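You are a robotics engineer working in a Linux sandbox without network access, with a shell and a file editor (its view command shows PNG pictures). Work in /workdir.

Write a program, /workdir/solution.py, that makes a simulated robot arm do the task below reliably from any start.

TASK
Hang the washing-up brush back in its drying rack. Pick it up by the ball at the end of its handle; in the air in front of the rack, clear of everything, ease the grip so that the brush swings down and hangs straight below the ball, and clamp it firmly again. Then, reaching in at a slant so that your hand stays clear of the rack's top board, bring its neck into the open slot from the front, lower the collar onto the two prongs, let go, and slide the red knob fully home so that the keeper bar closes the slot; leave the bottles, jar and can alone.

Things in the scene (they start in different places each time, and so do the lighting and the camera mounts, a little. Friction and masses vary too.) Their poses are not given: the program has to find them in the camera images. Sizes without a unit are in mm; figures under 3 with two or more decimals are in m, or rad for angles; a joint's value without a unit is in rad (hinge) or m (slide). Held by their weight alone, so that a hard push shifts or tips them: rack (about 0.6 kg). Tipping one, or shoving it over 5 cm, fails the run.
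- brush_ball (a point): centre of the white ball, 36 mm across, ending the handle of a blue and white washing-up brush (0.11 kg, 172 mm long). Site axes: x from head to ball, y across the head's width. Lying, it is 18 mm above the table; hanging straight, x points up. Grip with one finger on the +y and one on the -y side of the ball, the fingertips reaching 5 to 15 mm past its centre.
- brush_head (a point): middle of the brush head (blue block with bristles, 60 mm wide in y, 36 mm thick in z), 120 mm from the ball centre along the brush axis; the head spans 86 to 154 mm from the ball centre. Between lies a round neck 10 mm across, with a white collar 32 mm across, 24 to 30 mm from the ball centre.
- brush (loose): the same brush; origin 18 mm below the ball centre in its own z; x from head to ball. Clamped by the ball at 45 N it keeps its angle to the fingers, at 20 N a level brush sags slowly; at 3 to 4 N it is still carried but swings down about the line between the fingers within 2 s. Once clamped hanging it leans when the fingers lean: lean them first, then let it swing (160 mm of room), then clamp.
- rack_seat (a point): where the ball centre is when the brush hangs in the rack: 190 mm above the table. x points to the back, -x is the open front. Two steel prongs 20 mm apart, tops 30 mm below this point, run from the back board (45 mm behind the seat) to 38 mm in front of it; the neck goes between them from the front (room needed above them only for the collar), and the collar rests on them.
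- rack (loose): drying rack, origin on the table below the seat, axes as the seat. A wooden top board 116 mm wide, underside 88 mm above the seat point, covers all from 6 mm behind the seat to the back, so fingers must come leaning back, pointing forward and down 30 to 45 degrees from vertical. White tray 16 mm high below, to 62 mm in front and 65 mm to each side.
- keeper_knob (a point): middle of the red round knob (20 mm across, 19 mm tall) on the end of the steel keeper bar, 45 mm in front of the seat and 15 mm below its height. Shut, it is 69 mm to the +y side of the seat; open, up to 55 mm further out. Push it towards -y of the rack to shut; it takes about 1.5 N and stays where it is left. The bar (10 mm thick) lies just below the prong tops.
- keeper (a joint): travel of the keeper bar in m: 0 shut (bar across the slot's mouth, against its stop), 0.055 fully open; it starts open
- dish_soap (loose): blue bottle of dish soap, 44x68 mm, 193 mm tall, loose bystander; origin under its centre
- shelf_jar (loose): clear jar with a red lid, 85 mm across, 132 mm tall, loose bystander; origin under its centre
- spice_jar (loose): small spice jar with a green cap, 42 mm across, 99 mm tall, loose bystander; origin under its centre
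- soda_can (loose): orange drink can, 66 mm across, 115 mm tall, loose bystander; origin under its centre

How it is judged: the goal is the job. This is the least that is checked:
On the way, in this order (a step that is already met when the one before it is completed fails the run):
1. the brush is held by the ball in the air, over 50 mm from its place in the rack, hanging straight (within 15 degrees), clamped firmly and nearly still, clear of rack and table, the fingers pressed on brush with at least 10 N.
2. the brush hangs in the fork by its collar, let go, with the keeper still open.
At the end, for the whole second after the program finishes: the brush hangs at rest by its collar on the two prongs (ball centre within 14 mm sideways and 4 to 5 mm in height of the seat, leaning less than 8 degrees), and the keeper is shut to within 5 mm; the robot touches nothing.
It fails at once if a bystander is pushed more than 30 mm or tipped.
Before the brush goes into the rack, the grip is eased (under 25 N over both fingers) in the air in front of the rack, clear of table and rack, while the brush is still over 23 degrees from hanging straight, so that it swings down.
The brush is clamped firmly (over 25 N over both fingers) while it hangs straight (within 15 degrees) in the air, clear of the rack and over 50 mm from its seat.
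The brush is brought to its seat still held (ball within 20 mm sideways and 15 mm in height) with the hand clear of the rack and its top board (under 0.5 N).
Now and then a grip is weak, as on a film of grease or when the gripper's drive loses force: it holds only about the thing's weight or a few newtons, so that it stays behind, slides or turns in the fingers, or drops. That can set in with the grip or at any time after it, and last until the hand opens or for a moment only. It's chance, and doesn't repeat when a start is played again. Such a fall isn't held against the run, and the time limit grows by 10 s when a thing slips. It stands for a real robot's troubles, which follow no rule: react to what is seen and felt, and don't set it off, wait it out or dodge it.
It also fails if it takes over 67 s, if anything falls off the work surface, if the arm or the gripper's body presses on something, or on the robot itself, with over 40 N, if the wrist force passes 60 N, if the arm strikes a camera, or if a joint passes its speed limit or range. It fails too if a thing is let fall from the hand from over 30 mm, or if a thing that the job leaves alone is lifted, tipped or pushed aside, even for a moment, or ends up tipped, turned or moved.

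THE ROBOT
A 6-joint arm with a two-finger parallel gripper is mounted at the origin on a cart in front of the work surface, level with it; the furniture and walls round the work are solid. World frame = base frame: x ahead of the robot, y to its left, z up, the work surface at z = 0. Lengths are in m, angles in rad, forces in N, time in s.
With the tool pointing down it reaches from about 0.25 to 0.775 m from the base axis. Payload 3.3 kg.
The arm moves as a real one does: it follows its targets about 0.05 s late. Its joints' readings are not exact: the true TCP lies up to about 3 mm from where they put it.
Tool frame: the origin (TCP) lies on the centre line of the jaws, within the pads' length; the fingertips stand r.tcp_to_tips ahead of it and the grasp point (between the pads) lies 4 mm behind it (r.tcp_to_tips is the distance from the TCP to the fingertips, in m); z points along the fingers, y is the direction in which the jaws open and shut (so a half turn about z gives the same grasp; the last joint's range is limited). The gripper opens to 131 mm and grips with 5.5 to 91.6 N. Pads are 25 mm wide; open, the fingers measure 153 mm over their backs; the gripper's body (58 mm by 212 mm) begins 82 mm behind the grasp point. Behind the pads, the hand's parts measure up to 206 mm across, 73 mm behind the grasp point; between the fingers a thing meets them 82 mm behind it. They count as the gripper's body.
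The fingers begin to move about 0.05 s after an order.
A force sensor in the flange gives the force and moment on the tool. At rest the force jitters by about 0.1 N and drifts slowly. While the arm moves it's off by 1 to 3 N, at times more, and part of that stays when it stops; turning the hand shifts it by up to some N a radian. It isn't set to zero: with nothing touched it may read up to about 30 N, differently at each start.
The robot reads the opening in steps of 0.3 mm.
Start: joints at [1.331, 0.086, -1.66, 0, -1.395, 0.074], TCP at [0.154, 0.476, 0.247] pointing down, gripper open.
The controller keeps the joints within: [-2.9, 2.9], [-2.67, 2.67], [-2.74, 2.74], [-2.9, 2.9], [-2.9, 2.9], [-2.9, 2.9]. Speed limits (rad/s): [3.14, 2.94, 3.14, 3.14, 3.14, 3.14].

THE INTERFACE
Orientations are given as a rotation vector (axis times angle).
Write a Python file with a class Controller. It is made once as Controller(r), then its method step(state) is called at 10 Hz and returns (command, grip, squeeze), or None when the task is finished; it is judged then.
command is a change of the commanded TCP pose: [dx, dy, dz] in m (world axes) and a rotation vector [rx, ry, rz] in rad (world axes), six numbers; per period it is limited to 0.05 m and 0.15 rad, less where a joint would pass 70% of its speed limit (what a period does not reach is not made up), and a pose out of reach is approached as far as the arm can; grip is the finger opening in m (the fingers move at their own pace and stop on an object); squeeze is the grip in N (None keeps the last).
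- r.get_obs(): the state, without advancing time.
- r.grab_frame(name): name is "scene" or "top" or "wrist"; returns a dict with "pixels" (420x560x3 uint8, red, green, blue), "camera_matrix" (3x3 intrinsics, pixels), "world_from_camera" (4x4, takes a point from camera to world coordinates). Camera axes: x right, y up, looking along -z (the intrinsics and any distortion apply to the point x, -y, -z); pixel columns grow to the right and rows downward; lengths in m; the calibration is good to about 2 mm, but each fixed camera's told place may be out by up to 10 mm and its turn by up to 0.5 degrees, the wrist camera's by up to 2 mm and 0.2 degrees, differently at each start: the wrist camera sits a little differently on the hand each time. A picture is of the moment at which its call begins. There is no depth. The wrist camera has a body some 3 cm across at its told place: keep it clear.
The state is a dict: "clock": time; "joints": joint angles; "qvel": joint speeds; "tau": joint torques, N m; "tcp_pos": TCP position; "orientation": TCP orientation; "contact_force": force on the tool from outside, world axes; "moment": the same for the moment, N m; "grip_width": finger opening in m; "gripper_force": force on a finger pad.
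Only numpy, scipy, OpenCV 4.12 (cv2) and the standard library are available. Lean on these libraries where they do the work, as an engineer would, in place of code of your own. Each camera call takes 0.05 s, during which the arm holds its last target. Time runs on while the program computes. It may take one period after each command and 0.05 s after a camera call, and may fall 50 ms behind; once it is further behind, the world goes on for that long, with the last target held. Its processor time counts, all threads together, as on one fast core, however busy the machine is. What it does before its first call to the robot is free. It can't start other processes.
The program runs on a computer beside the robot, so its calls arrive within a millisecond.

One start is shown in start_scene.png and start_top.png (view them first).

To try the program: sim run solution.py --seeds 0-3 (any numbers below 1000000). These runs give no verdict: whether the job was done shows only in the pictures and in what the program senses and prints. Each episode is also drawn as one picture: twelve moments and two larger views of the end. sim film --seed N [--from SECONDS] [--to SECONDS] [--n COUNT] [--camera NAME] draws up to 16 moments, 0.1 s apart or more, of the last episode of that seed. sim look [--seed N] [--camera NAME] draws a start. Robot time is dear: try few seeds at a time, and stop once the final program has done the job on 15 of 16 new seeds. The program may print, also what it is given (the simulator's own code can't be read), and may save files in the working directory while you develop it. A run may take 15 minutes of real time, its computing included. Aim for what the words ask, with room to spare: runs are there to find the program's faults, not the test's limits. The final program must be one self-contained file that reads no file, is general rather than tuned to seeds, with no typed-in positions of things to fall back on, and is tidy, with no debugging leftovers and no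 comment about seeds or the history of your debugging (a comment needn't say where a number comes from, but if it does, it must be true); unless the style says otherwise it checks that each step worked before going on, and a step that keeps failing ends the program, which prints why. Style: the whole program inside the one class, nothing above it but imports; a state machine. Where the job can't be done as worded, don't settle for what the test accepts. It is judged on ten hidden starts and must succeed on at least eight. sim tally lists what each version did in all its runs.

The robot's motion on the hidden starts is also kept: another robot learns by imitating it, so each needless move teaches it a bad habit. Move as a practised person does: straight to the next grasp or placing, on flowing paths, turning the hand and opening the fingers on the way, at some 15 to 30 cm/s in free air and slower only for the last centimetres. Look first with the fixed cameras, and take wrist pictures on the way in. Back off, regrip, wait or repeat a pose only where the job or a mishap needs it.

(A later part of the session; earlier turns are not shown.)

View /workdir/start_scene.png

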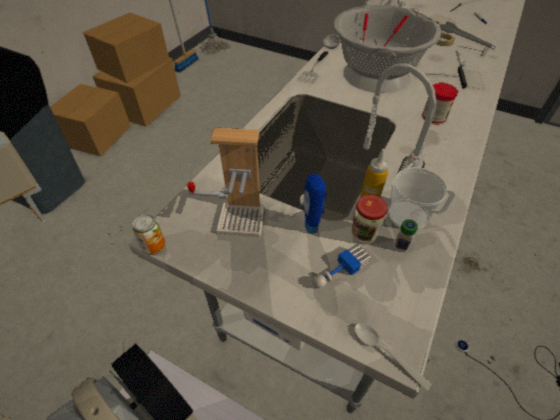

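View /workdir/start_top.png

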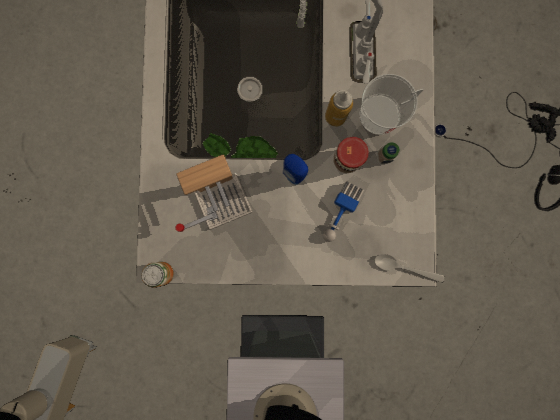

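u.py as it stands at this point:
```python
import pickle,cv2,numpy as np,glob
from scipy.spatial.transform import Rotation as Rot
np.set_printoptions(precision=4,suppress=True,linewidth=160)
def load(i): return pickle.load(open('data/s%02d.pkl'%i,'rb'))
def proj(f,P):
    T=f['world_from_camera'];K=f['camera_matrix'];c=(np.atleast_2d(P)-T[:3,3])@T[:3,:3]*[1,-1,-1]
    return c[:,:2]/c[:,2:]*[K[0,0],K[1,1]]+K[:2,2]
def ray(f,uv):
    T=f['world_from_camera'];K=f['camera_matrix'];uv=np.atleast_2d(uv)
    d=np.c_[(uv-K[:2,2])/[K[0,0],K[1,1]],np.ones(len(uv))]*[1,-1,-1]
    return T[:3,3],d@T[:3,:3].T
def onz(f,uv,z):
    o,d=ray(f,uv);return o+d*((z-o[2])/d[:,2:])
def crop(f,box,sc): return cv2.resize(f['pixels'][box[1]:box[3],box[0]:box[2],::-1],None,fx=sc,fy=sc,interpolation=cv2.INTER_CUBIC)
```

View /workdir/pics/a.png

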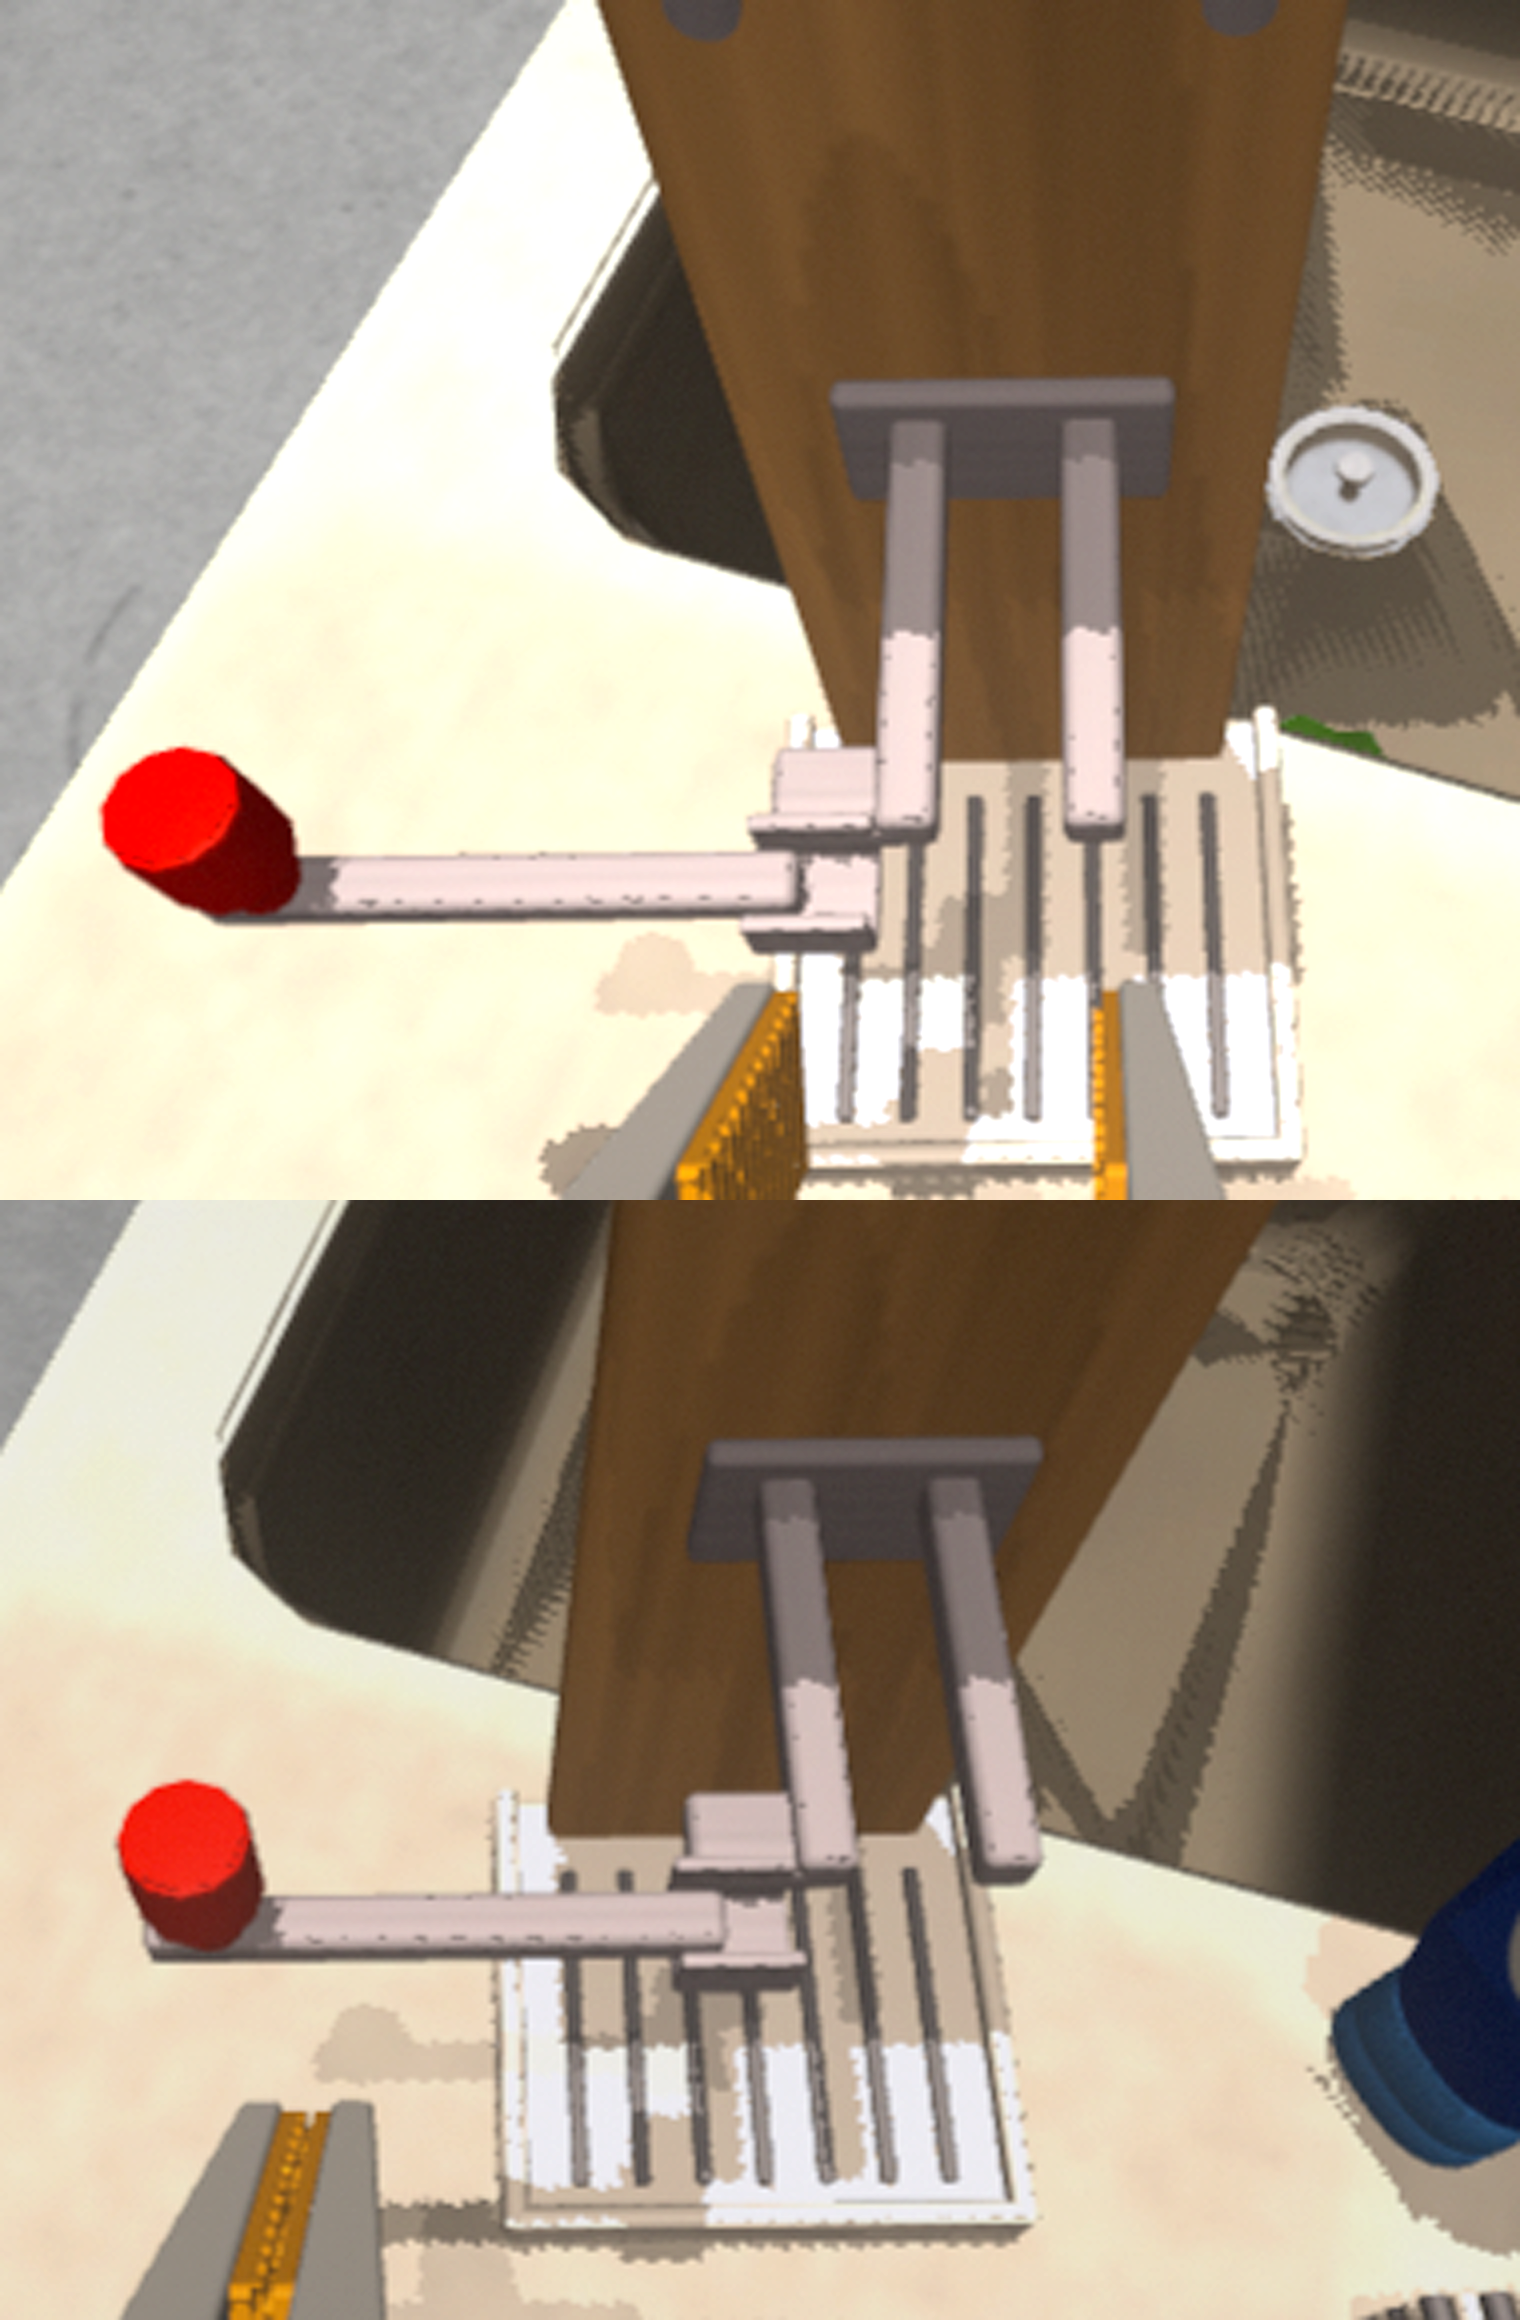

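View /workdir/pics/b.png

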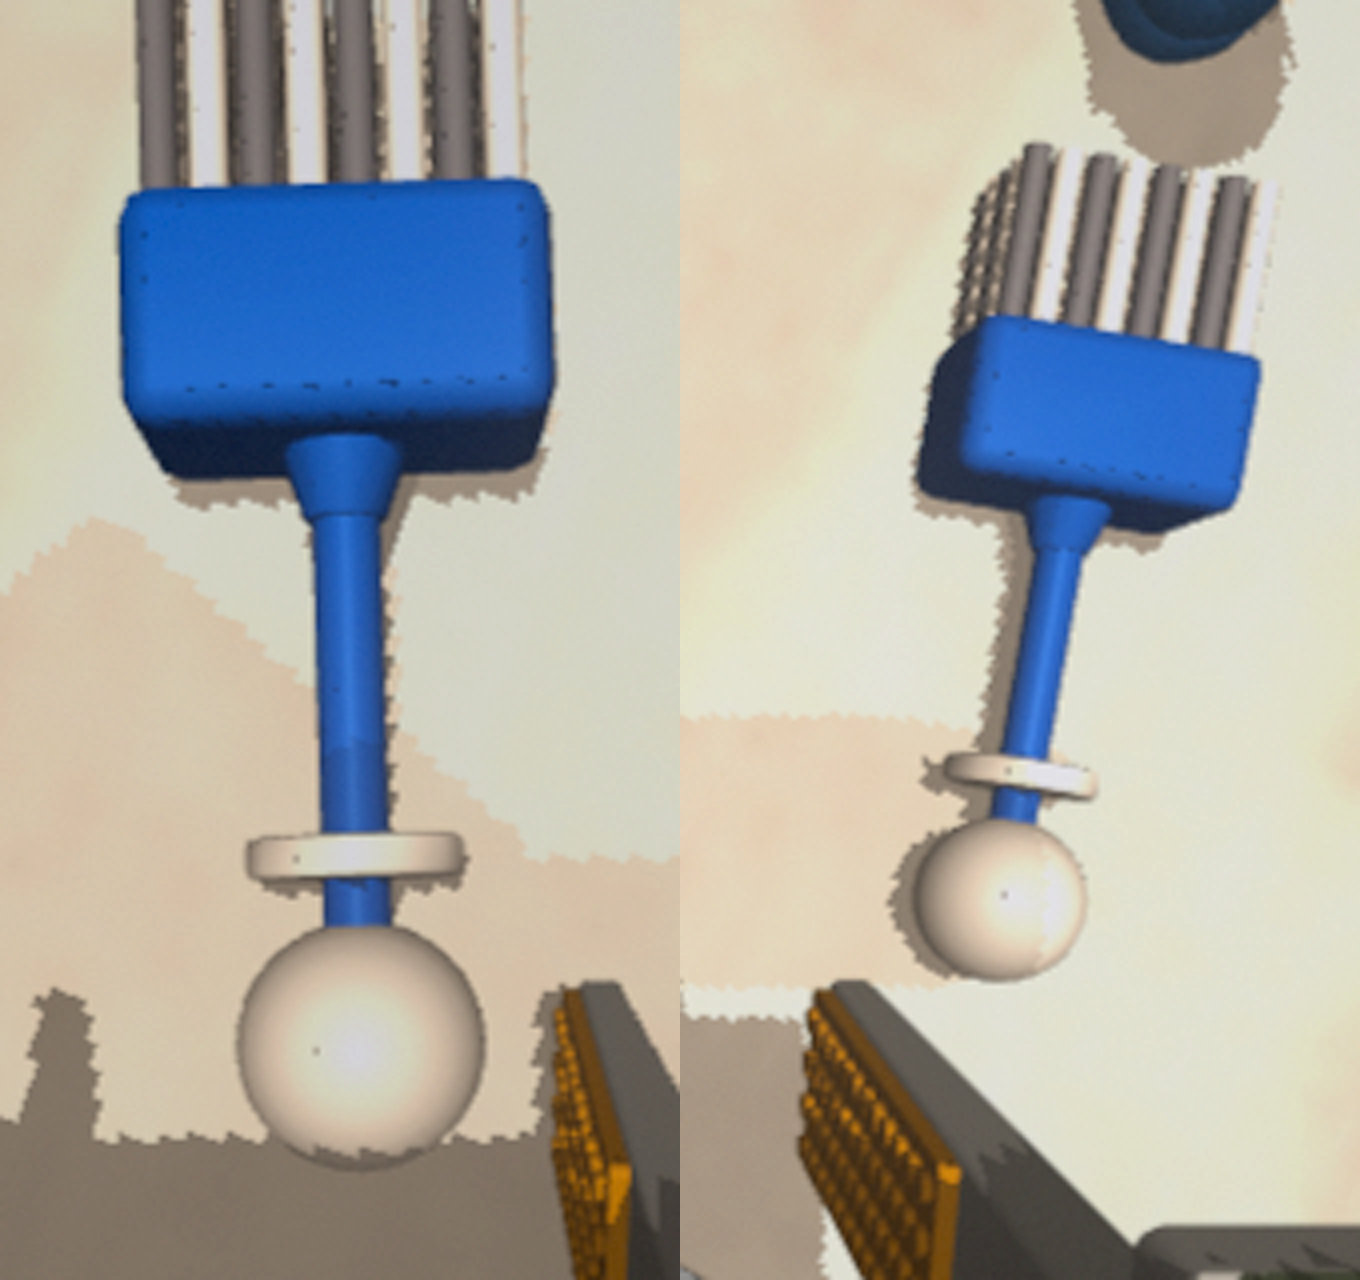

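```bash
cd /workdir; python3 - <<'E'
from u import *
log,fr=pickle.load(open('data/ex1.pkl','rb'))
def tri(obs):
    A=np.zeros((3,3));b=np.zeros(3)
    for f,uv in obs:
        o,d=ray(f,uv);d=d[0]/np.linalg.norm(d);M=np.eye(3)-np.outer(d,d);A+=M;b+=M@o
    return np.linalg.solve(A,b)
pts={'ptl':((833,383),(710,241)),'ptr':((1172,378),(1041,237)),'pbl':((856,498),(690,360)),'L':((908,826),(830,668)),'R':((1094,823),(1010,665)),
'L0':((917,423),(787,281)),'R0':((1088,420),(953,279)),
'bl':((843,760),(551,636)),'br':((1218,757),(921,632)),'knob':((171,808),(185,638)),'barend':((795,880),(722,720)),'guideF':((743,922),(676,758)),'guideFR':((868,918),(803,755)),'barout':((215,918),(150,757))}
P={k:tri([(fr[24],np.array(a)/4-.375),(fr[27],np.array(b)/4-.375+[160,20])]) for k,(a,b) in pts.items()}
ex=(P['L0']+P['R0']-P['L']-P['R']);a=np.arctan2(ex[1],ex[0]);print(a, np.arctan2(*(P['ptl']-P['ptr'])[[1,0]])-np.pi/2)
Rz=Rot.from_euler('z',a).as_matrix();o=(P['L']+P['R'])/2+Rz@[.038,0,0];print(o);o[2]=0
for k in P:print(k,((P[k]-o)@Rz*1000).round(1))
# brush
ball=tri([(fr[12],np.array((361,1047))/4-.375+[170,0]),(fr[7],np.array((1000-680,900))/4-.375+[340,0])]);print(ball)
for n,uv,z in (('far',(335,183),.035),('nearbot',(350,473),.001),('l',(122,300),.033),('r',(552,290),.033),('cone',(347,515),.023)):
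    print(n,np.linalg.norm(onz(fr[12],np.array(uv)/4-.375+[170,0],z)[0,:2]-ball[:2]),onz(fr[12],np.array(uv)/4-.375+[170,0],z))
# finger
f=fr[27];T=f['world_from_camera'];st=f['st'];R=Rot.from_rotvec(st['orientation']).as_matrix()
for uv in ((245,905),(372,905),(125,1110),(385,1110),(310,912)):
    o,d=ray(f,np.array(uv)/4-.375+[160,20]);o=R.T@(o-st['tcp_pos']);d=R.T@d[0];print(uv,(o+d*(.0125-o[0])/d[0])*1000)
E
```

```text
0.343500053291252 0.34166157255116403
[0.6305 0.159  0.1583]
ptl [ 43.1  29.3 166.1]
ptr [ 43.  -29.8 166.3]
pbl [ 39.6  29.1 136.7]
L [-38.1  14.8 158.4]
R [-37.9 -14.8 158.1]
L0 [ 38.2  15.1 161.1]
R0 [ 38.5 -15.1 160.7]
bl [43.5 49.1 14.6]
br [ 42.3 -48.7  16. ]
knob [-45.9 115.3 186.6]
barend [-46.1  32.8 156.1]
guideF [-52.8  40.6 155.8]
guideFR [-53.4  20.7 158.1]
barout [-49.1 126.4 151. ]
[ 0.4629 -0.0829  0.019 ]
far 0.11901891345437804 [[ 0.5738 -0.0397  0.035 ]]
nearbot 0.08813225493691372 [[ 0.545  -0.0509  0.001 ]]
l 0.1084921722622078 [[ 0.5492 -0.0172  0.033 ]]
r 0.10827261041998144 [[ 0.5707 -0.0726  0.033 ]]
cone 0.0760702391601897 [[ 0.5338 -0.0554  0.023 ]]
(245, 905) [12.5    -7.798   6.7733]
(372, 905) [12.5     7.5721  6.8206]
(125, 1110) [ 12.5    -11.8287 -46.5674]
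(385, 1110) [ 12.5     11.3181 -46.5205]
(310, 912) [12.5     0.2771  4.3521]
```

```bash
cd /workdir; cat > vis.py <<'E'
import itertools
import cv2
import numpy as np
from scipy.optimize import least_squares
from scipy.spatial.transform import Rotation


class Vision:
    @staticmethod
    def box(low, high, radius):
        """Points whose convex hull is a box with rounded edges."""
        corners = np.array(list(itertools.product(*zip(np.add(low, radius), np.subtract(high, radius)))))
        ways = np.array([w for w in itertools.product((-1, 0, 1), repeat=3) if any(w)])
        return (corners[:, None] + radius * ways / np.linalg.norm(ways, axis=1)[:, None]).reshape(-1, 3)

    @staticmethod
    def rod(axis, start, stop, radius, stop_radius=None):
        a = np.linspace(0, 2 * np.pi, 24, endpoint=False)
        rings = [np.c_[np.full(24, at), r * np.cos(a), r * np.sin(a)] for at, r in ((start, radius), (stop, stop_radius or radius))]
        return np.roll(np.vstack(rings), axis, axis=1)

    @staticmethod
    def project(frame, points):
        pose, k = frame["world_from_camera"], frame["camera_matrix"]
        seen = (points - pose[:3, 3]) @ pose[:3, :3] * [1, -1, -1]
        return seen[:, :2] / seen[:, 2:] * k.diagonal()[:2] + k[:2, 2]

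    @staticmethod
    def onto_level(frame, pixels, height):
        pose, k = frame["world_from_camera"], frame["camera_matrix"]
        rays = np.c_[(pixels - k[:2, 2]) / k.diagonal()[:2], np.ones(len(pixels))] * [1, -1, -1] @ pose[:3, :3].T
        return pose[:3, 3] + rays * (height - pose[2, 3]) / rays[:, 2:]

    @staticmethod
    def tints(frame):
        rgb = cv2.GaussianBlur(frame["pixels"].astype(np.float32), (0, 0), 0.7)
        r, g, b = cv2.split(rgb)
        warm = (r - b) / (r + b + 10)
        return {"wood": np.clip(warm, 0, 0.45), "blue": np.clip(-warm, 0, 0.5), "red": np.clip((r - g) / (r + g + 10), 0.25, 0.7)}

    def edges(self, frame, solid, place, tint, sign, reach):
        uv = self.project(frame, place(solid))
        ring = cv2.convexHull(uv.astype(np.float32), returnPoints=False).ravel()
        ring = np.r_[ring, ring[0]]
        sides = np.diff(uv[ring], axis=0)
        length = np.linalg.norm(sides, axis=1)
        run = np.r_[0, np.cumsum(length)]
        at = np.linspace(0, run[-1], int(np.clip(run[-1] / 4, 12, 200)), endpoint=False)
        side = np.searchsorted(run, at, "right") - 1
        share = ((at - run[side]) / length[side])[:, None]
        points = solid[ring[side]] * (1 - share) + solid[ring[side + 1]] * share
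        normals = sides[side][:, ::-1] * [1, -1] / length[side, None]
        pixels = self.project(frame, place(points))
        steps = np.arange(-reach - 2, reach + 3)
        probes = (pixels[:, None] + normals[:, None] * steps[:, None]).astype(np.float32)
        profile = cv2.remap(frame[tint], probes, None, cv2.INTER_LINEAR, borderValue=np.nan)
        fall = np.nan_to_num(sign * (profile[:, :-2] - profile[:, 2:]))
        best = 1 + np.argmax(fall[:, 1:-1], axis=1)
        before, peak, after = (fall[np.arange(len(at)), best + i] for i in (-1, 0, 1))
        found = (peak > 0.08) & (peak >= before) & (peak >= after)
        offset = steps[best + 1] + 0.5 * (after - before) / np.maximum(2 * peak - before - after, 1e-6)
        return points[found], normals[found], (pixels + normals * offset[:, None])[found], len(at)
E
cat > t1.py <<'E'
from u import *
from vis import *
V=Vision()
log,fr=pickle.load(open('data/ex1.pkl','rb'))
for f in fr: f.update(V.tints(f))
def placer(p):
    R=Rot.from_euler('z',p[3]).as_matrix();return lambda X:X@R.T+p[:3]
def rack(g):
    px,pz0,pz1,pw,qz,bw,bz,ky,bx=g
    return [(V.box((.045,-bw,bz),(bx,bw,.278),.001),'wood',1),(V.box((px,-pw,pz0),(.046,pw,pz1),.0015),'wood',-1),
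      (V.box((-.038,.01,qz),(.042,.02,.16),.0015),'wood',-1),(V.box((-.038,-.02,qz),(.042,-.01,.16),.0015),'wood',-1),
      (np.vstack([V.rod(2,.1655,.1845,.01),V.rod(2,.16,.1655,.007)])+[-.045,ky,0],'red',1)]
def brush(g):
    return [(V.box((g[0],-.03,-.018),(g[1],.03,.018),g[2]),'blue',1),(V.rod(0,.03,.08,.005),'blue',1),(V.rod(0,.0165,.024,.005),'blue',1)]
def fit(model,g,p,frames,gs):
    x=np.r_[p,g]
    for reach in (12,5,3,3):
        ms=model(x[4:]);obs=[]
        for f in frames:
            for k,(s,t,sg) in enumerate(ms):
                P,N,U,n=V.edges(f,s,placer(x),t,sg,reach)
                if len(P)==0: continue
                # local affine weights: follow nearest two model vertices
                lo,hi=s.min(0),s.max(0);obs.append((f,k,(P-lo)/(hi-lo),N,U))
        def res(x):
            ms=model(x[4:]);out=[(x[4:]-g)/gs]
            for f,k,W,N,U in obs:
                s=ms[k][0];lo,hi=s.min(0),s.max(0);out.append(((V.project(f,placer(x)(lo+W*(hi-lo)))-U)*N).sum(1))
            return np.concatenate(out)
        r=least_squares(res,x,loss='cauchy',f_scale=reach/5,x_scale=.001);x=r.x
    print(x*1000,np.median(abs(r.fun)),len(r.fun));return x
def draw(f,model,x):
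    im=np.clip(crop(f,(0,0,560,330),3)*1.5,0,255).astype(np.uint8)
    for s,t,sg in model(x[4:]):
        cv2.polylines(im,[cv2.convexHull((V.project(f,placer(x)(s))*3+1).round().astype(np.int32))],True,(0,255,0))
        for u in V.edges(f,s,placer(x),t,sg,3)[2]: cv2.circle(im,(int(u[0]*3+1.5),int(u[1]*3+1.5)),2,(255,0,255),-1)
    return im
g=np.array([.04,.135,.165,.03,.152,.05,.016,.115,.057])
x=fit(rack,g,[.6305,.159,0,.343],[fr[i] for i in (19,22,23,24,27,28)],.001)
for i in (18,19,22,23,24,27,28): fit(rack,x[4:],x[:4],[fr[i]],1e-6)
y=fit(brush,np.array([.086,.119,.004]),[.4629,-.0829,.018,.37],[fr[i] for i in (7,8,10,11,12,13,15,16,17)],.001)
for i in (7,8,9,10,11,12,13,15,16,17): fit(brush,y[4:],y[:4],[fr[i]],1e-6)
cv2.imwrite('pics/a.png',np.vstack([draw(fr[23],rack,x),draw(fr[12],brush,y)]))
E
python3 t1.py
```

View /workdir/pics/a.png

```text
[629.3821 158.8491   1.8638 340.589   38.9109 135.7632 164.0646  29.9445 150.6165  49.593   11.0155 114.7386  55.7846] 0.2574564061984817 1336
[628.6169 159.0789   2.6378 340.7789  38.9109 135.7632 164.0646  29.9445 150.6165  49.593   11.0155 114.7386  55.7846] 0.19138178576700615 152
[628.7586 159.1622   2.4672 339.8689  38.9109 135.7632 164.0646  29.9445 150.6165  49.593   11.0155 114.7386  55.7846] 0.16657064659144713 166
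[628.4063 158.5949   3.0779 341.6819  38.9109 135.7632 164.0646  29.9445 150.6165  49.593   11.0155 114.7386  55.7846] 0.13449955365737015 238
[629.1535 158.7026   2.1648 339.8603  38.9109 135.7632 164.0646  29.9445 150.6165  49.5931  11.0155 114.7386  55.7846] 0.18281474318442054 254
[629.3345 158.688    1.6959 338.434   38.9109 135.7632 164.0646  29.9445 150.6165  49.593   11.0155 114.7386  55.7846] 0.18454781301850867 269
[630.0672 158.8614   1.1896 345.0905  38.9109 135.7632 164.0646  29.9445 150.6165  49.593   11.0155 114.7386  55.7846] 0.22267392918519524 238
[629.619  158.6785   1.4571 344.5754  38.9109 135.7632 164.0646  29.9445 150.6165  49.593   11.0155 114.7386  55.7846] 0.20179008334436074 213
[463.9204 -82.528   17.7945 377.9165  86.6792 119.2561   4.    ] 0.6523036557884621 996
[466.6208 -83.4917  12.6409 375.3434  86.6792 119.2561   4.    ] 0.33638405084546286 98
[465.8123 -82.4746  12.8981 375.7112  86.6792 119.2561   4.    ] 0.334788620243693 99
[465.0415 -82.0231  14.0067 377.3977  86.6792 119.2561   4.    ] 0.346633028010468 100
[464.8952 -81.8613  14.0189 375.9206  86.6792 119.2561   4.    ] 0.3563485043187161 100
[464.6077 -82.0932  15.7924 376.2376  86.6792 119.2561   4.    ] 0.39938548085893033 120
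[464.0271 -82.2679  17.3243 374.8407  86.6792 119.2561   4.    ] 0.4294588822701575 138
[463.088  -82.1125  16.7017 374.5679  86.6792 119.2561   4.    ] 0.4106074152963832 148
[464.3824 -82.752   15.4849 377.4948  86.6792 119.2561   4.    ] 0.3585197030442345 115
[465.6774 -83.1884  14.3468 375.9015  86.6792 119.2561   4.    ] 0.3885833226611566 101
[467.6452 -84.3632  11.9246 377.5557  86.6792 119.2561   4.    ] 0.292128611687371 89
```

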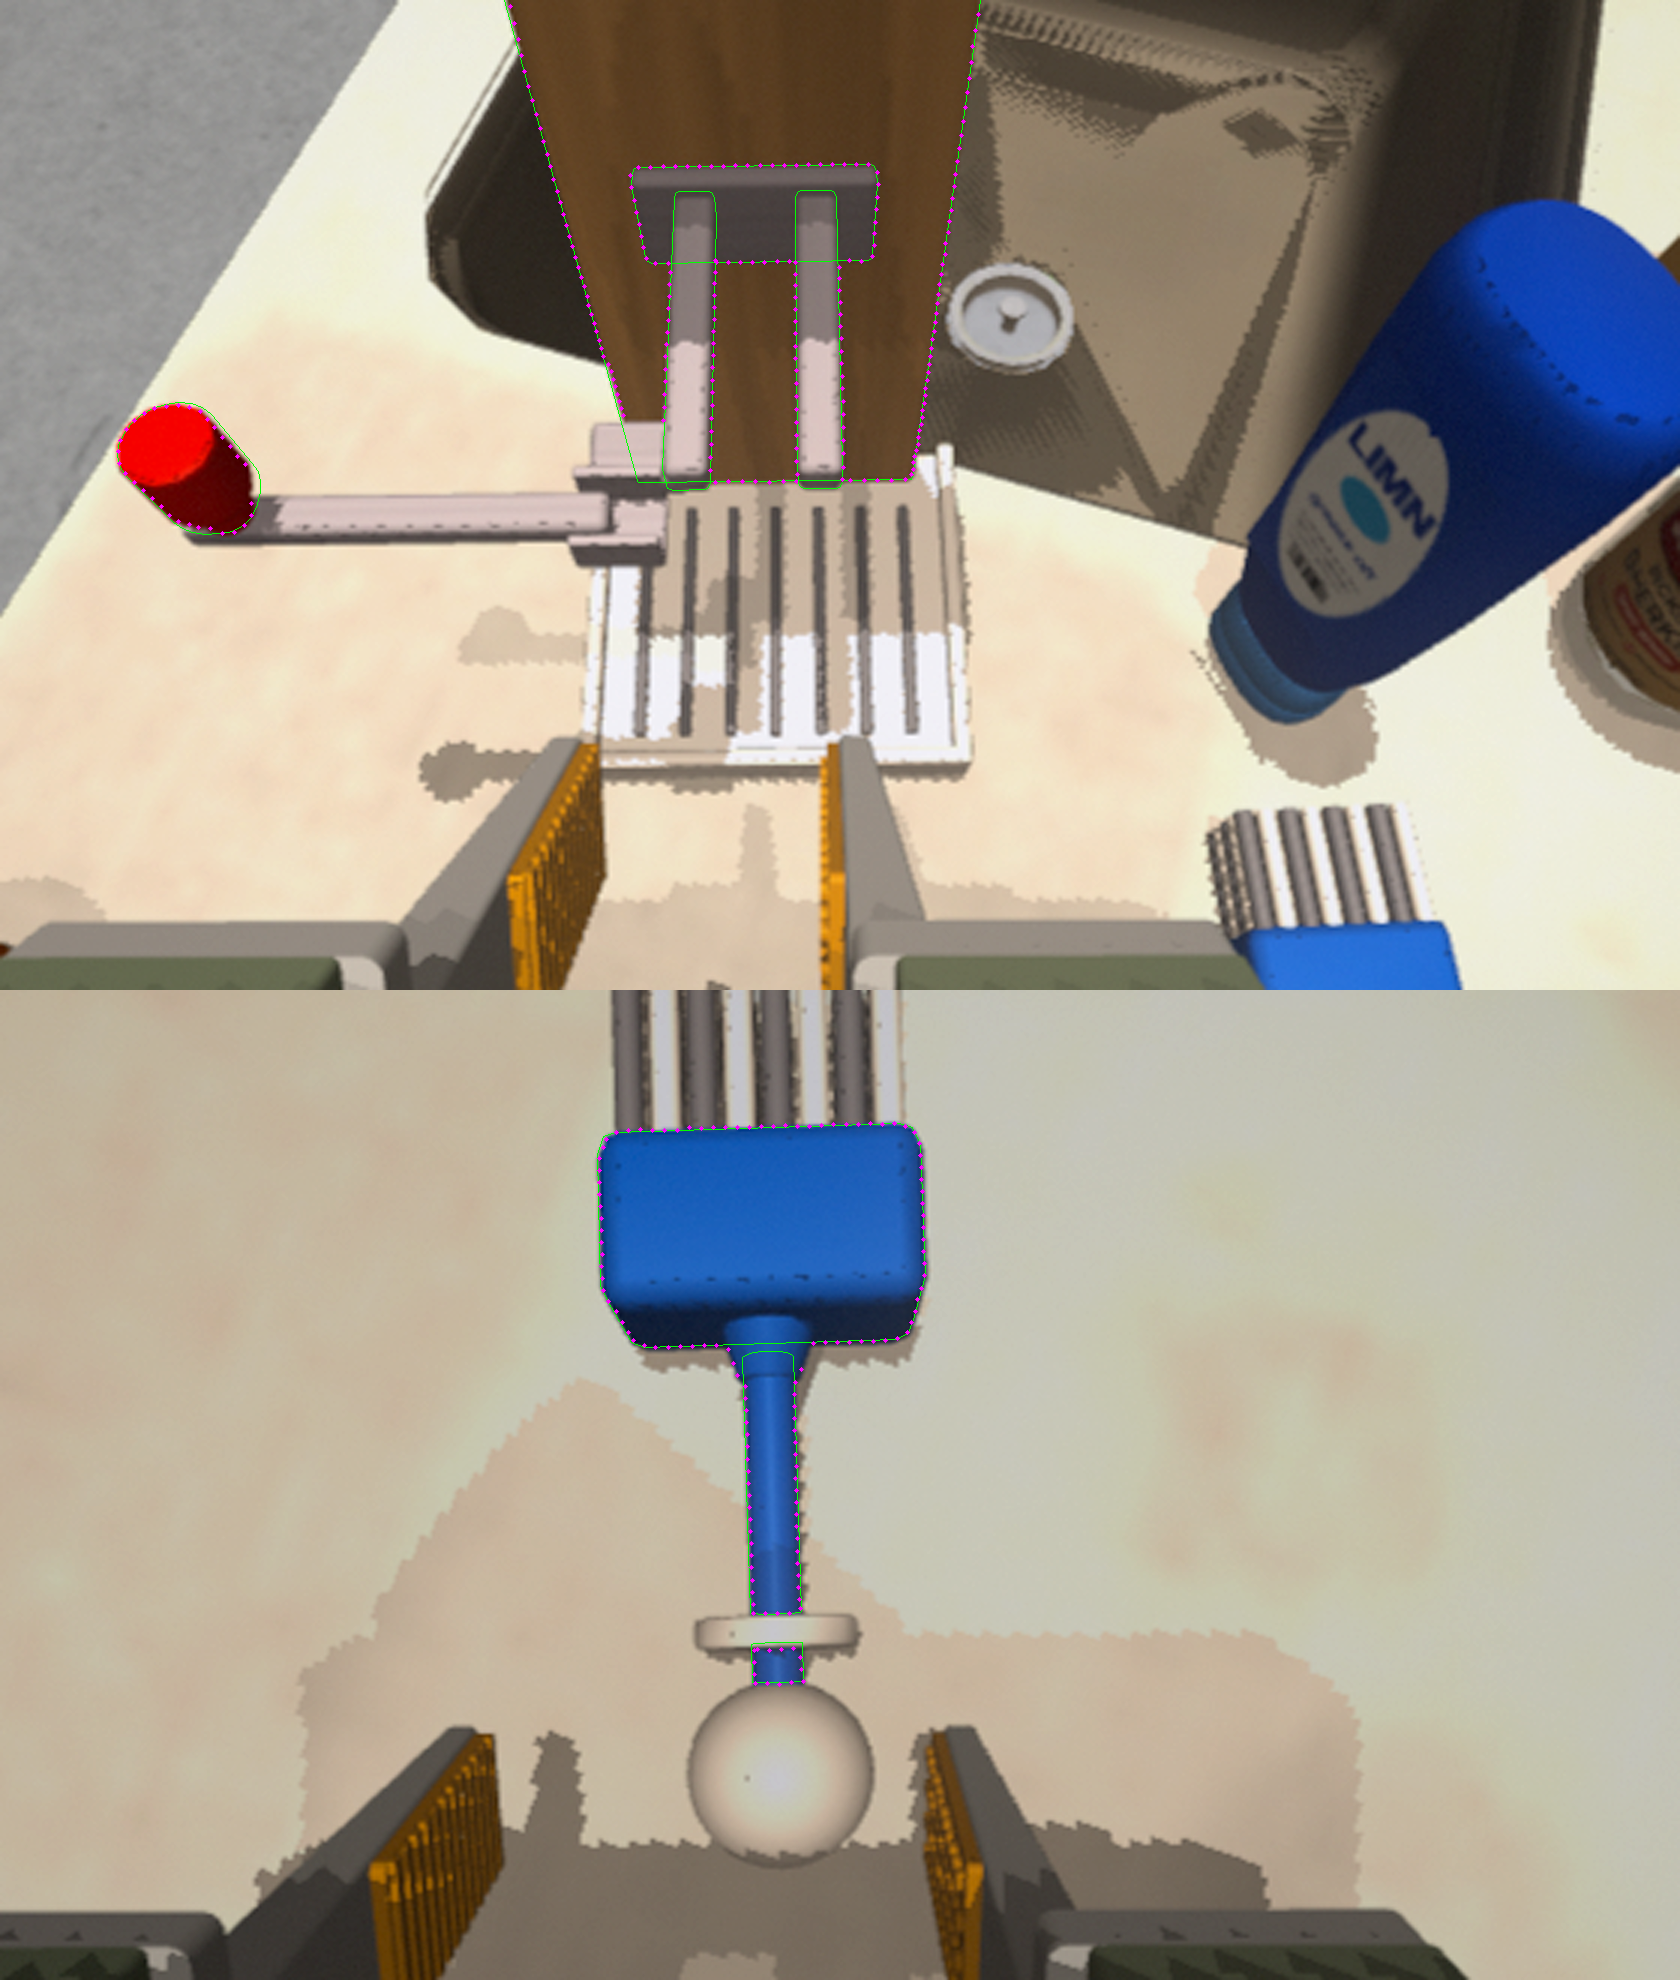

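```bash
cd /workdir; cat > v1.py <<'E'
import itertools

import cv2
import numpy as np
from scipy.interpolate import BPoly
from scipy.optimize import least_squares
from scipy.spatial.transform import Rotation


class Controller:
    PERIOD = 0.1
    PICK_LEAN = 0.25
    RACK_LEAN = 0.63
    FIRM = 55.0
    EASED = 3.5

    def __init__(self, r):
        self.r = r
        self.state, self.ticks = "look", 0
        self.pose = None
        self.grip, self.squeeze = 0.131, self.FIRM
        self.brush_parts = [(self.box((0.086, -0.03, -0.018), (0.12, 0.03, 0.018), 0.004), "blue", 1),
                            (self.rod(0, 0.03, 0.076, 0.005), "blue", 1), (self.rod(0, 0.0165, 0.024, 0.005), "blue", 1)]
        self.rack_parts = [(self.box((0.045, -0.0497, 0.011), (0.056, 0.0497, 0.278), 0.001), "wood", 1),
                           (self.box((0.039, -0.03, 0.136), (0.046, 0.03, 0.164), 0.0015), "wood", -1),
                           (self.box((-0.038, 0.01, 0.15), (0.042, 0.02, 0.16), 0.0015), "wood", -1),
                           (self.box((-0.038, -0.02, 0.15), (0.042, -0.01, 0.16), 0.0015), "wood", -1)]
        self.knob_part = (np.vstack([self.rod(2, 0.1655, 0.1845, 0.01), self.rod(2, 0.16, 0.1655, 0.007)]), "red", 1)

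    def step(self, state):
        self.obs = state
        if self.pose is None:
            self.resync()
        self.last = self.pose.copy()
        following = getattr(self, self.state)()
        self.ticks += 1
        if following:
            self.state, self.ticks = following, 0
        if self.state == "done":
            return None
        turn = self.attitude(self.pose) * self.attitude(self.last).inv()
        return np.r_[self.pose[:3] - self.last[:3], turn.as_rotvec()], self.grip, self.squeeze

    def look(self):
        frame = self.picture("top")
        self.find_rack(frame)
        self.brush = self.find_brush(frame)
        print(self.rack, self.knob_y, self.brush)
        self.marks = [0.17, 0.10, 0.05]
        return "reach"

    def reach(self):
        self.grip = 0.07
        if self.ticks and self.marks and self.left < self.marks[0]:
            self.marks.pop(0)
            self.brush = self.find_brush(self.picture("wrist"))
            print(self.brush)
        grasp = np.r_[self.brush, self.PICK_LEAN]
        grasp = self.backed(grasp, -0.002)
        if self.follow([self.backed(grasp, 0.2), self.backed(grasp, 0.13), grasp], 0.3):
            return "close"

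    def close(self):
        self.grip = 0
        if self.ticks > 5:
            return "carry"

    def carry(self):
        if self.ticks == 0:
            self.lifted = self.backed(self.pose, 0.13)
        if self.follow([self.lifted, self.at_rack(-0.24, 0, 0.205)], 0.25, 0.05):
            return "swing"

    def swing(self):
        if self.ticks == 2:
            self.squeeze = self.EASED
        self.picture("wrist")
        if self.ticks > 24:
            return "clamp"

    def clamp(self):
        self.squeeze = self.FIRM
        if self.ticks > 4:
            self.resync()
            self.see_rack(self.picture("wrist"), (30, 10, 3))
            self.marks = [0.15, 0.09, 0.03]
            return "insert"

    def insert(self):
        if self.ticks and self.marks and self.left < self.marks[0]:
            self.marks.pop(0)
            self.see_rack(self.picture("wrist"), (8, 3))
        if self.follow([self.at_rack(0, 0, 0.205)], 0.15):
            return "lower"

    def lower(self):
        self.pose[2] -= 0.001
        if self.ticks == 3:
            self.f0 = self.obs["contact_force"]
        if self.ticks > 3 and self.obs["contact_force"][2] - self.f0[2] > 3 or self.ticks > 22:
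            self.picture("wrist")
            return "release"

    def release(self):
        self.grip = 0.06
        if self.ticks > 4:
            self.picture("wrist")
            return "to_knob"

    def to_knob(self):
        if self.ticks == 0:
            self.clear = self.backed(self.pose, 0.07)
        elif self.along > 0.4:
            self.grip = 0
        if self.ticks % 4 == 3:
            self.see_rack(self.picture("wrist"), (8, 3))
        y = self.knob_y + 0.03
        if self.follow([self.clear, self.at_rack(-0.045, 0.0, 0.24), self.at_rack(-0.045, y + 0.02, 0.25), self.at_rack(-0.045, y + 0.02, 0.19), self.at_rack(-0.045, y, 0.178)], 0.2):
            return "push"

    def push(self):
        if self.ticks % 4 == 3:
            self.see_rack(self.picture("wrist"), (8, 3))
        if self.follow([self.at_rack(-0.045, 0.069 + 0.0195, 0.178)], 0.04, 0.01):
            return "leave"

    def leave(self):
        if self.ticks < 3:
            self.see_rack(self.picture("wrist"), (8, 3))
        self.pose = self.backed(self.pose, 0.005 * (self.ticks > 2))
        self.pose[1] += 0.002 * (self.ticks > 2)
        if self.ticks > 10:
            self.see_rack(self.picture("wrist"), (8, 3))
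            return "done"

    # Motion

    @staticmethod
    def attitude(pose):
        return Rotation.from_euler("xyz", [np.pi, -pose[4], pose[3]])

    def resync(self):
        _, pitch, yaw = Rotation.from_rotvec(self.obs["orientation"]).as_euler("xyz")
        self.pose = np.r_[self.obs["tcp_pos"], yaw, -pitch]
        self.last = self.pose.copy()

    def backed(self, pose, distance):
        return pose - np.r_[self.attitude(pose).apply([0, 0, distance]), 0, 0]

    def at_rack(self, x, y, z):
        return np.r_[self.place(self.rack, np.array([x, y, z])), self.rack[3], self.RACK_LEAN]

    def follow(self, guides, cruise, landing=0.02):
        if self.ticks == 0:
            self.route, self.along, self.speed = np.vstack([self.pose, guides]), 0.0, 0.0
        self.route[1:] += 0.5 * (guides - self.route[1:])
        curve = BPoly(self.route[:, None], [0, 1])
        knots = np.linspace(0, 1, 100)
        run = np.r_[0, np.cumsum(np.linalg.norm(np.diff(curve(knots), axis=0) * [1, 1, 1, 0.2, 0.2], axis=1))]
        gone = np.interp(self.along, knots, run)
        self.speed = min(self.speed + 0.6 * self.PERIOD, cruise, landing + 2.2 * (run[-1] - gone))
        gone += self.speed * self.PERIOD
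        self.along, self.left = np.interp(gone, run, knots), run[-1] - gone
        self.pose = curve(self.along)
        return self.left <= 0

    # Vision

    @staticmethod
    def place(pose, points):
        c, s = np.cos(pose[3]), np.sin(pose[3])
        return points @ np.array([[c, s, 0], [-s, c, 0], [0, 0, 1]]) + pose[:3]

    def picture(self, name):
        frame = self.r.grab_frame(name)
        rgb = cv2.GaussianBlur(frame["pixels"].astype(np.float32), (0, 0), 0.7)
        rgb /= np.median(rgb[:320:8, ::8], axis=(0, 1)).mean()
        r, g, b = cv2.split(rgb)
        return dict(frame, wood=np.clip((r - b) / (r + b + 0.1), 0, 0.45), blue=b - r, red=r - g, rgb=rgb)

    @staticmethod
    def blobs(mask, least):
        count, labels, stats, _ = cv2.connectedComponentsWithStats(mask.astype(np.uint8))
        return [cv2.findNonZero((labels == i).astype(np.uint8))[:, 0] for i in range(1, count) if stats[i, 4] >= least]

    def find_rack(self, frame):
        r, g, b = cv2.split(frame["rgb"])
        mask = cv2.morphologyEx(((frame["wood"] > 0.22) & (r > 0.9)).astype(np.uint8), cv2.MORPH_OPEN, np.ones((3, 3)))
        knobs = [self.onto_level(frame, b, 0.18).mean(0) for b in self.blobs((r - g) / (r + g + 0.1) > 0.3, 15)]
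        for blob in self.blobs(mask, 500):
            centre, size, angle = cv2.minAreaRect(self.onto_level(frame, blob, 0.288)[:, :2].astype(np.float32))
            if abs(min(size) - 0.054) < 0.01 and abs(max(size) - 0.116) < 0.01:
                yaw = np.radians(angle)
                self.rack = np.r_[self.place(np.r_[centre, 0, yaw], np.array([-0.032, 0, 0])), yaw]
                k = min(knobs, key=lambda k: np.linalg.norm(k[:2] - self.rack[:2]))
                self.knob_y = (k - self.rack[:3]) @ [-np.sin(yaw), np.cos(yaw), 0]

    def fit(self, frame, parts, place, guess, spread, reaches):
        x = np.array(guess, float)
        for reach in reaches:
            found = [self.edges(frame, solid, lambda p: place(x, p), tint, sign, reach) for solid, tint, sign in parts]
            points, normals, pixels = (np.vstack([f[i] for f in found]) for i in range(3))

            def misfit(y):
                return np.r_[np.sum((self.project(frame, place(y, points)) - pixels) * normals, axis=1), (y - guess) / spread]
            result = least_squares(misfit, x, loss="soft_l1" if reach > 5 else "cauchy", f_scale=0.7, x_scale=spread, max_nfev=10)
            x = result.x
        return x, np.sum(abs(result.fun[:len(points)]) < 1) / sum(f[3] for f in found)

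    def find_brush(self, frame):
        best = (None, 0)
        for blob in self.blobs(frame["blue"] / (frame["rgb"].sum(2) + 0.1) > 0.12, 100):
            points = self.onto_level(frame, blob, 0.025)
            middle = points.mean(0)
            way = middle - points[np.argmax(np.linalg.norm(points - middle, axis=1))]
            yaw = np.arctan2(way[1], way[0])
            guess = np.r_[middle[:2] - 0.093 * np.array([np.cos(yaw), np.sin(yaw)]), 0.018, yaw]
            best = max(best, self.fit(frame, self.brush_parts, self.place, guess, [0.02, 0.02, 0.002, 0.3], (10, 4, 2)), key=lambda b: b[1])
        print("brush score", best[1])
        return best[0]

    def see_rack(self, frame, reaches):
        self.rack, score = self.fit(frame, self.rack_parts, self.place, self.rack, [0.005, 0.005, 0.001, 0.01], reaches)
        k, s = self.fit(frame, [self.knob_part], lambda y, p: self.place(self.rack, p + [y[0], y[1], 0]), [-0.045, self.knob_y], [0.002, 0.02], (25, 8, 3))
        self.knob_y = k[1]
        print("%.2f" % self.obs["clock"], self.state, self.rack.round(4), round(score, 2), k.round(4), round(s, 2))

E
sed -n '9,$p' vis.py | python3 -c "
import sys,re
s=sys.stdin.read()
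a=s.index('    @staticmethod\n    def tints');b=s.index('    def edges')
print(s[:a]+s[b:])" >> v1.py
cat > wrap.py <<'E'

import pickle as _pk, time as _t, os as _os
_Base=Controller
class _R:
    def __init__(s,r,o): s.r=r;s.o=o;s.tcp_to_tips=r.tcp_to_tips
    def get_obs(s): return s.r.get_obs()
    def grab_frame(s,n):
        f=s.r.grab_frame(n); s.o._fr.append(dict(f,name=n,st=s.o._st,state=s.o.state)); return f
class Controller(_Base):
    def __init__(s,r):
        s._fr=[];s._log=[];s._raw=r;super().__init__(_R(r,s))
    def _fault(s,out): return out
    def step(s,st):
        s._st=st;name=s.state;t=_t.process_time()
        try: out=super().step(st)
        except Exception:
            import traceback;print(traceback.format_exc());out=None
        s._log.append((st,name,s.pose.copy(),s.grip,s.squeeze,_t.process_time()-t))
        if out is None or st['clock']>65:
            for n in ('scene','top','wrist'): s.r.grab_frame(n)
            tag='data/run_%d.pkl'%(_t.time_ns()//1000%10**10);_pk.dump((s._log,s._fr),open(tag,'wb'))
            seq=[(l[1],l[0]['clock']) for i,l in enumerate(s._log) if i==0 or l[1]!=s._log[i-1][1]]
            print(tag,' '.join('%s@%.1f'%x for x in seq),'maxcpu %.3f'%max(l[5] for l in s._log[1:] or s._log));return None
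        return s._fault(out)
E
cat >> u.py <<'E'
def run(p): return pickle.load(open(p,'rb'))
def sheet(fr,out,n=4,box=(0,0,560,340),sc=1,gain=1.4):
    ims=[]
    for f in fr:
        im=np.clip(crop(f,box,sc)*gain,0,255).astype(np.uint8);cv2.putText(im,'%s %.2f'%(f['state'],f['st']['clock']),(5,18),0,.55,(255,0,255),2);ims.append(im)
    while len(ims)%n: ims.append(ims[0]*0)
    cv2.imwrite(out,np.vstack([np.hstack(ims[i:i+n]) for i in range(0,len(ims),n)]))
def show(log,states=None,t0=0,t1=99):
    for st,n,p,g,q,c in log:
        if (states is None or n in states) and t0<=st['clock']<=t1: print('%.2f %-7s'%(st['clock'],n),(st['tcp_pos']*1000).round(1),st['contact_force'].round(1),st['moment'].round(3),'w %.1f f %.1f q %.1f cpu %.3f'%(st['grip_width']*1000,st['gripper_force'],q,c))
E
python3 - <<'E'
from u import *
import v1
class R:
    def grab_frame(s,n): return s.f
r=R();c=v1.Controller(r)
for i in range(20):
    r.f=load(i)['top'];f=c.picture('top');c.rack=None;c.find_rack(f);print(i,c.rack,c.knob_y,c.find_brush(f))
log,fr=run('data/ex1.pkl')
for i in (7,8,10,11,12,13):
    r.f=fr[i];print(c.find_brush(c.picture('w')))
E
```

```text
brush score 0.9
0 [0.6194 0.13   0.     0.3071] 0.11802248242038046 [ 0.5075 -0.1065  0.0179  0.0312]
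brush score 0.925
1 [0.5999 0.2151 0.     0.6044] 0.11121892489557039 [ 0.4569 -0.0676  0.0178  0.0485]
brush score 0.875
2 [0.6026 0.1353 0.     0.3398] 0.1157829680318791 [ 0.4967 -0.155   0.0178 -0.2343]
brush score 0.925
3 [0.5861 0.1191 0.     0.4861] 0.1068165167103311 [ 0.4651 -0.1318  0.0179  0.2335]
brush score 0.75
4 None 0.1068165167103311 [ 0.4595 -0.1299  0.0178 -0.4683]
brush score 0.85
5 [0.6207 0.1569 0.     0.3283] 0.1147657421906739 [ 0.4515 -0.0787  0.0179  0.3576]
brush score 0.75
6 None 0.1147657421906739 [ 0.4815 -0.1042  0.0179  0.1881]
brush score 0.8292682926829268
7 [0.613  0.1986 0.     0.384 ] 0.10930185292722222 [ 0.5042 -0.1797  0.0178  0.301 ]
brush score 0.775
8 [0.636  0.1354 0.     0.5387] 0.11686328525155802 [ 0.5138 -0.0724  0.0178 -0.4837]
brush score 0.825
9 None 0.11686328525155802 [ 0.4603 -0.1324  0.0178 -0.3948]
brush score 0.95
10 [0.6278 0.1255 0.     0.3369] 0.11285968182569776 [ 0.44   -0.0922  0.0179 -0.0764]
brush score 0.9512195121951219
11 [0.5761 0.1538 0.     0.3254] 0.10819954001481186 [ 0.4919 -0.1727  0.0179  0.4492]
brush score 0.925
12 [0.594  0.2095 0.     0.3713] 0.11159711827844478 [ 0.4486 -0.0912  0.0179  0.3872]
brush score 0.875
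13 [0.6327 0.1994 0.     0.3864] 0.10707048445365237 [ 0.5144 -0.101   0.0179  0.4004]
brush score 0.9024390243902439
14 [0.62   0.1497 0.     0.5783] 0.11623369677779305 [ 0.4726 -0.0798  0.0178 -0.024 ]
brush score 0.925
15 [0.6164 0.1939 0.     0.3184] 0.11617205139563247 [ 0.4415 -0.0896  0.0179 -0.0351]
brush score 0.8536585365853658
16 [0.614  0.1232 0.     0.409 ] 0.10864820442424672 [ 0.4504 -0.1219  0.0178  0.229 ]
brush score 0.85
17 [0.6041 0.1405 0.     0.414 ] 0.11508110021790485 [ 0.426  -0.084   0.0179 -0.4515]
brush score 0.925
18 [0.6034 0.1844 0.     0.3416] 0.12052576563283424 [ 0.4784 -0.0934  0.0178 -0.026 ]
brush score 0.95
19 [0.6071 0.2121 0.     0.3317] 0.10983670009511451 [ 0.4956 -0.0748  0.0179 -0.1864]
brush score 0.8737864077669902
[ 0.4662 -0.0839  0.0127  0.3802]
brush score 0.8316831683168316
[ 0.4661 -0.0826  0.0106  0.3741]
brush score 0.8811881188118812
[ 0.4648 -0.0819  0.0125  0.3764]
brush score 0.8699186991869918
[ 0.4646 -0.0821  0.0143  0.3764]
brush score 0.8698630136986302
[ 0.4641 -0.0824  0.0159  0.3763]
brush score 0.8109756097560976
[ 0.4629 -0.0823  0.0155  0.3759]
```

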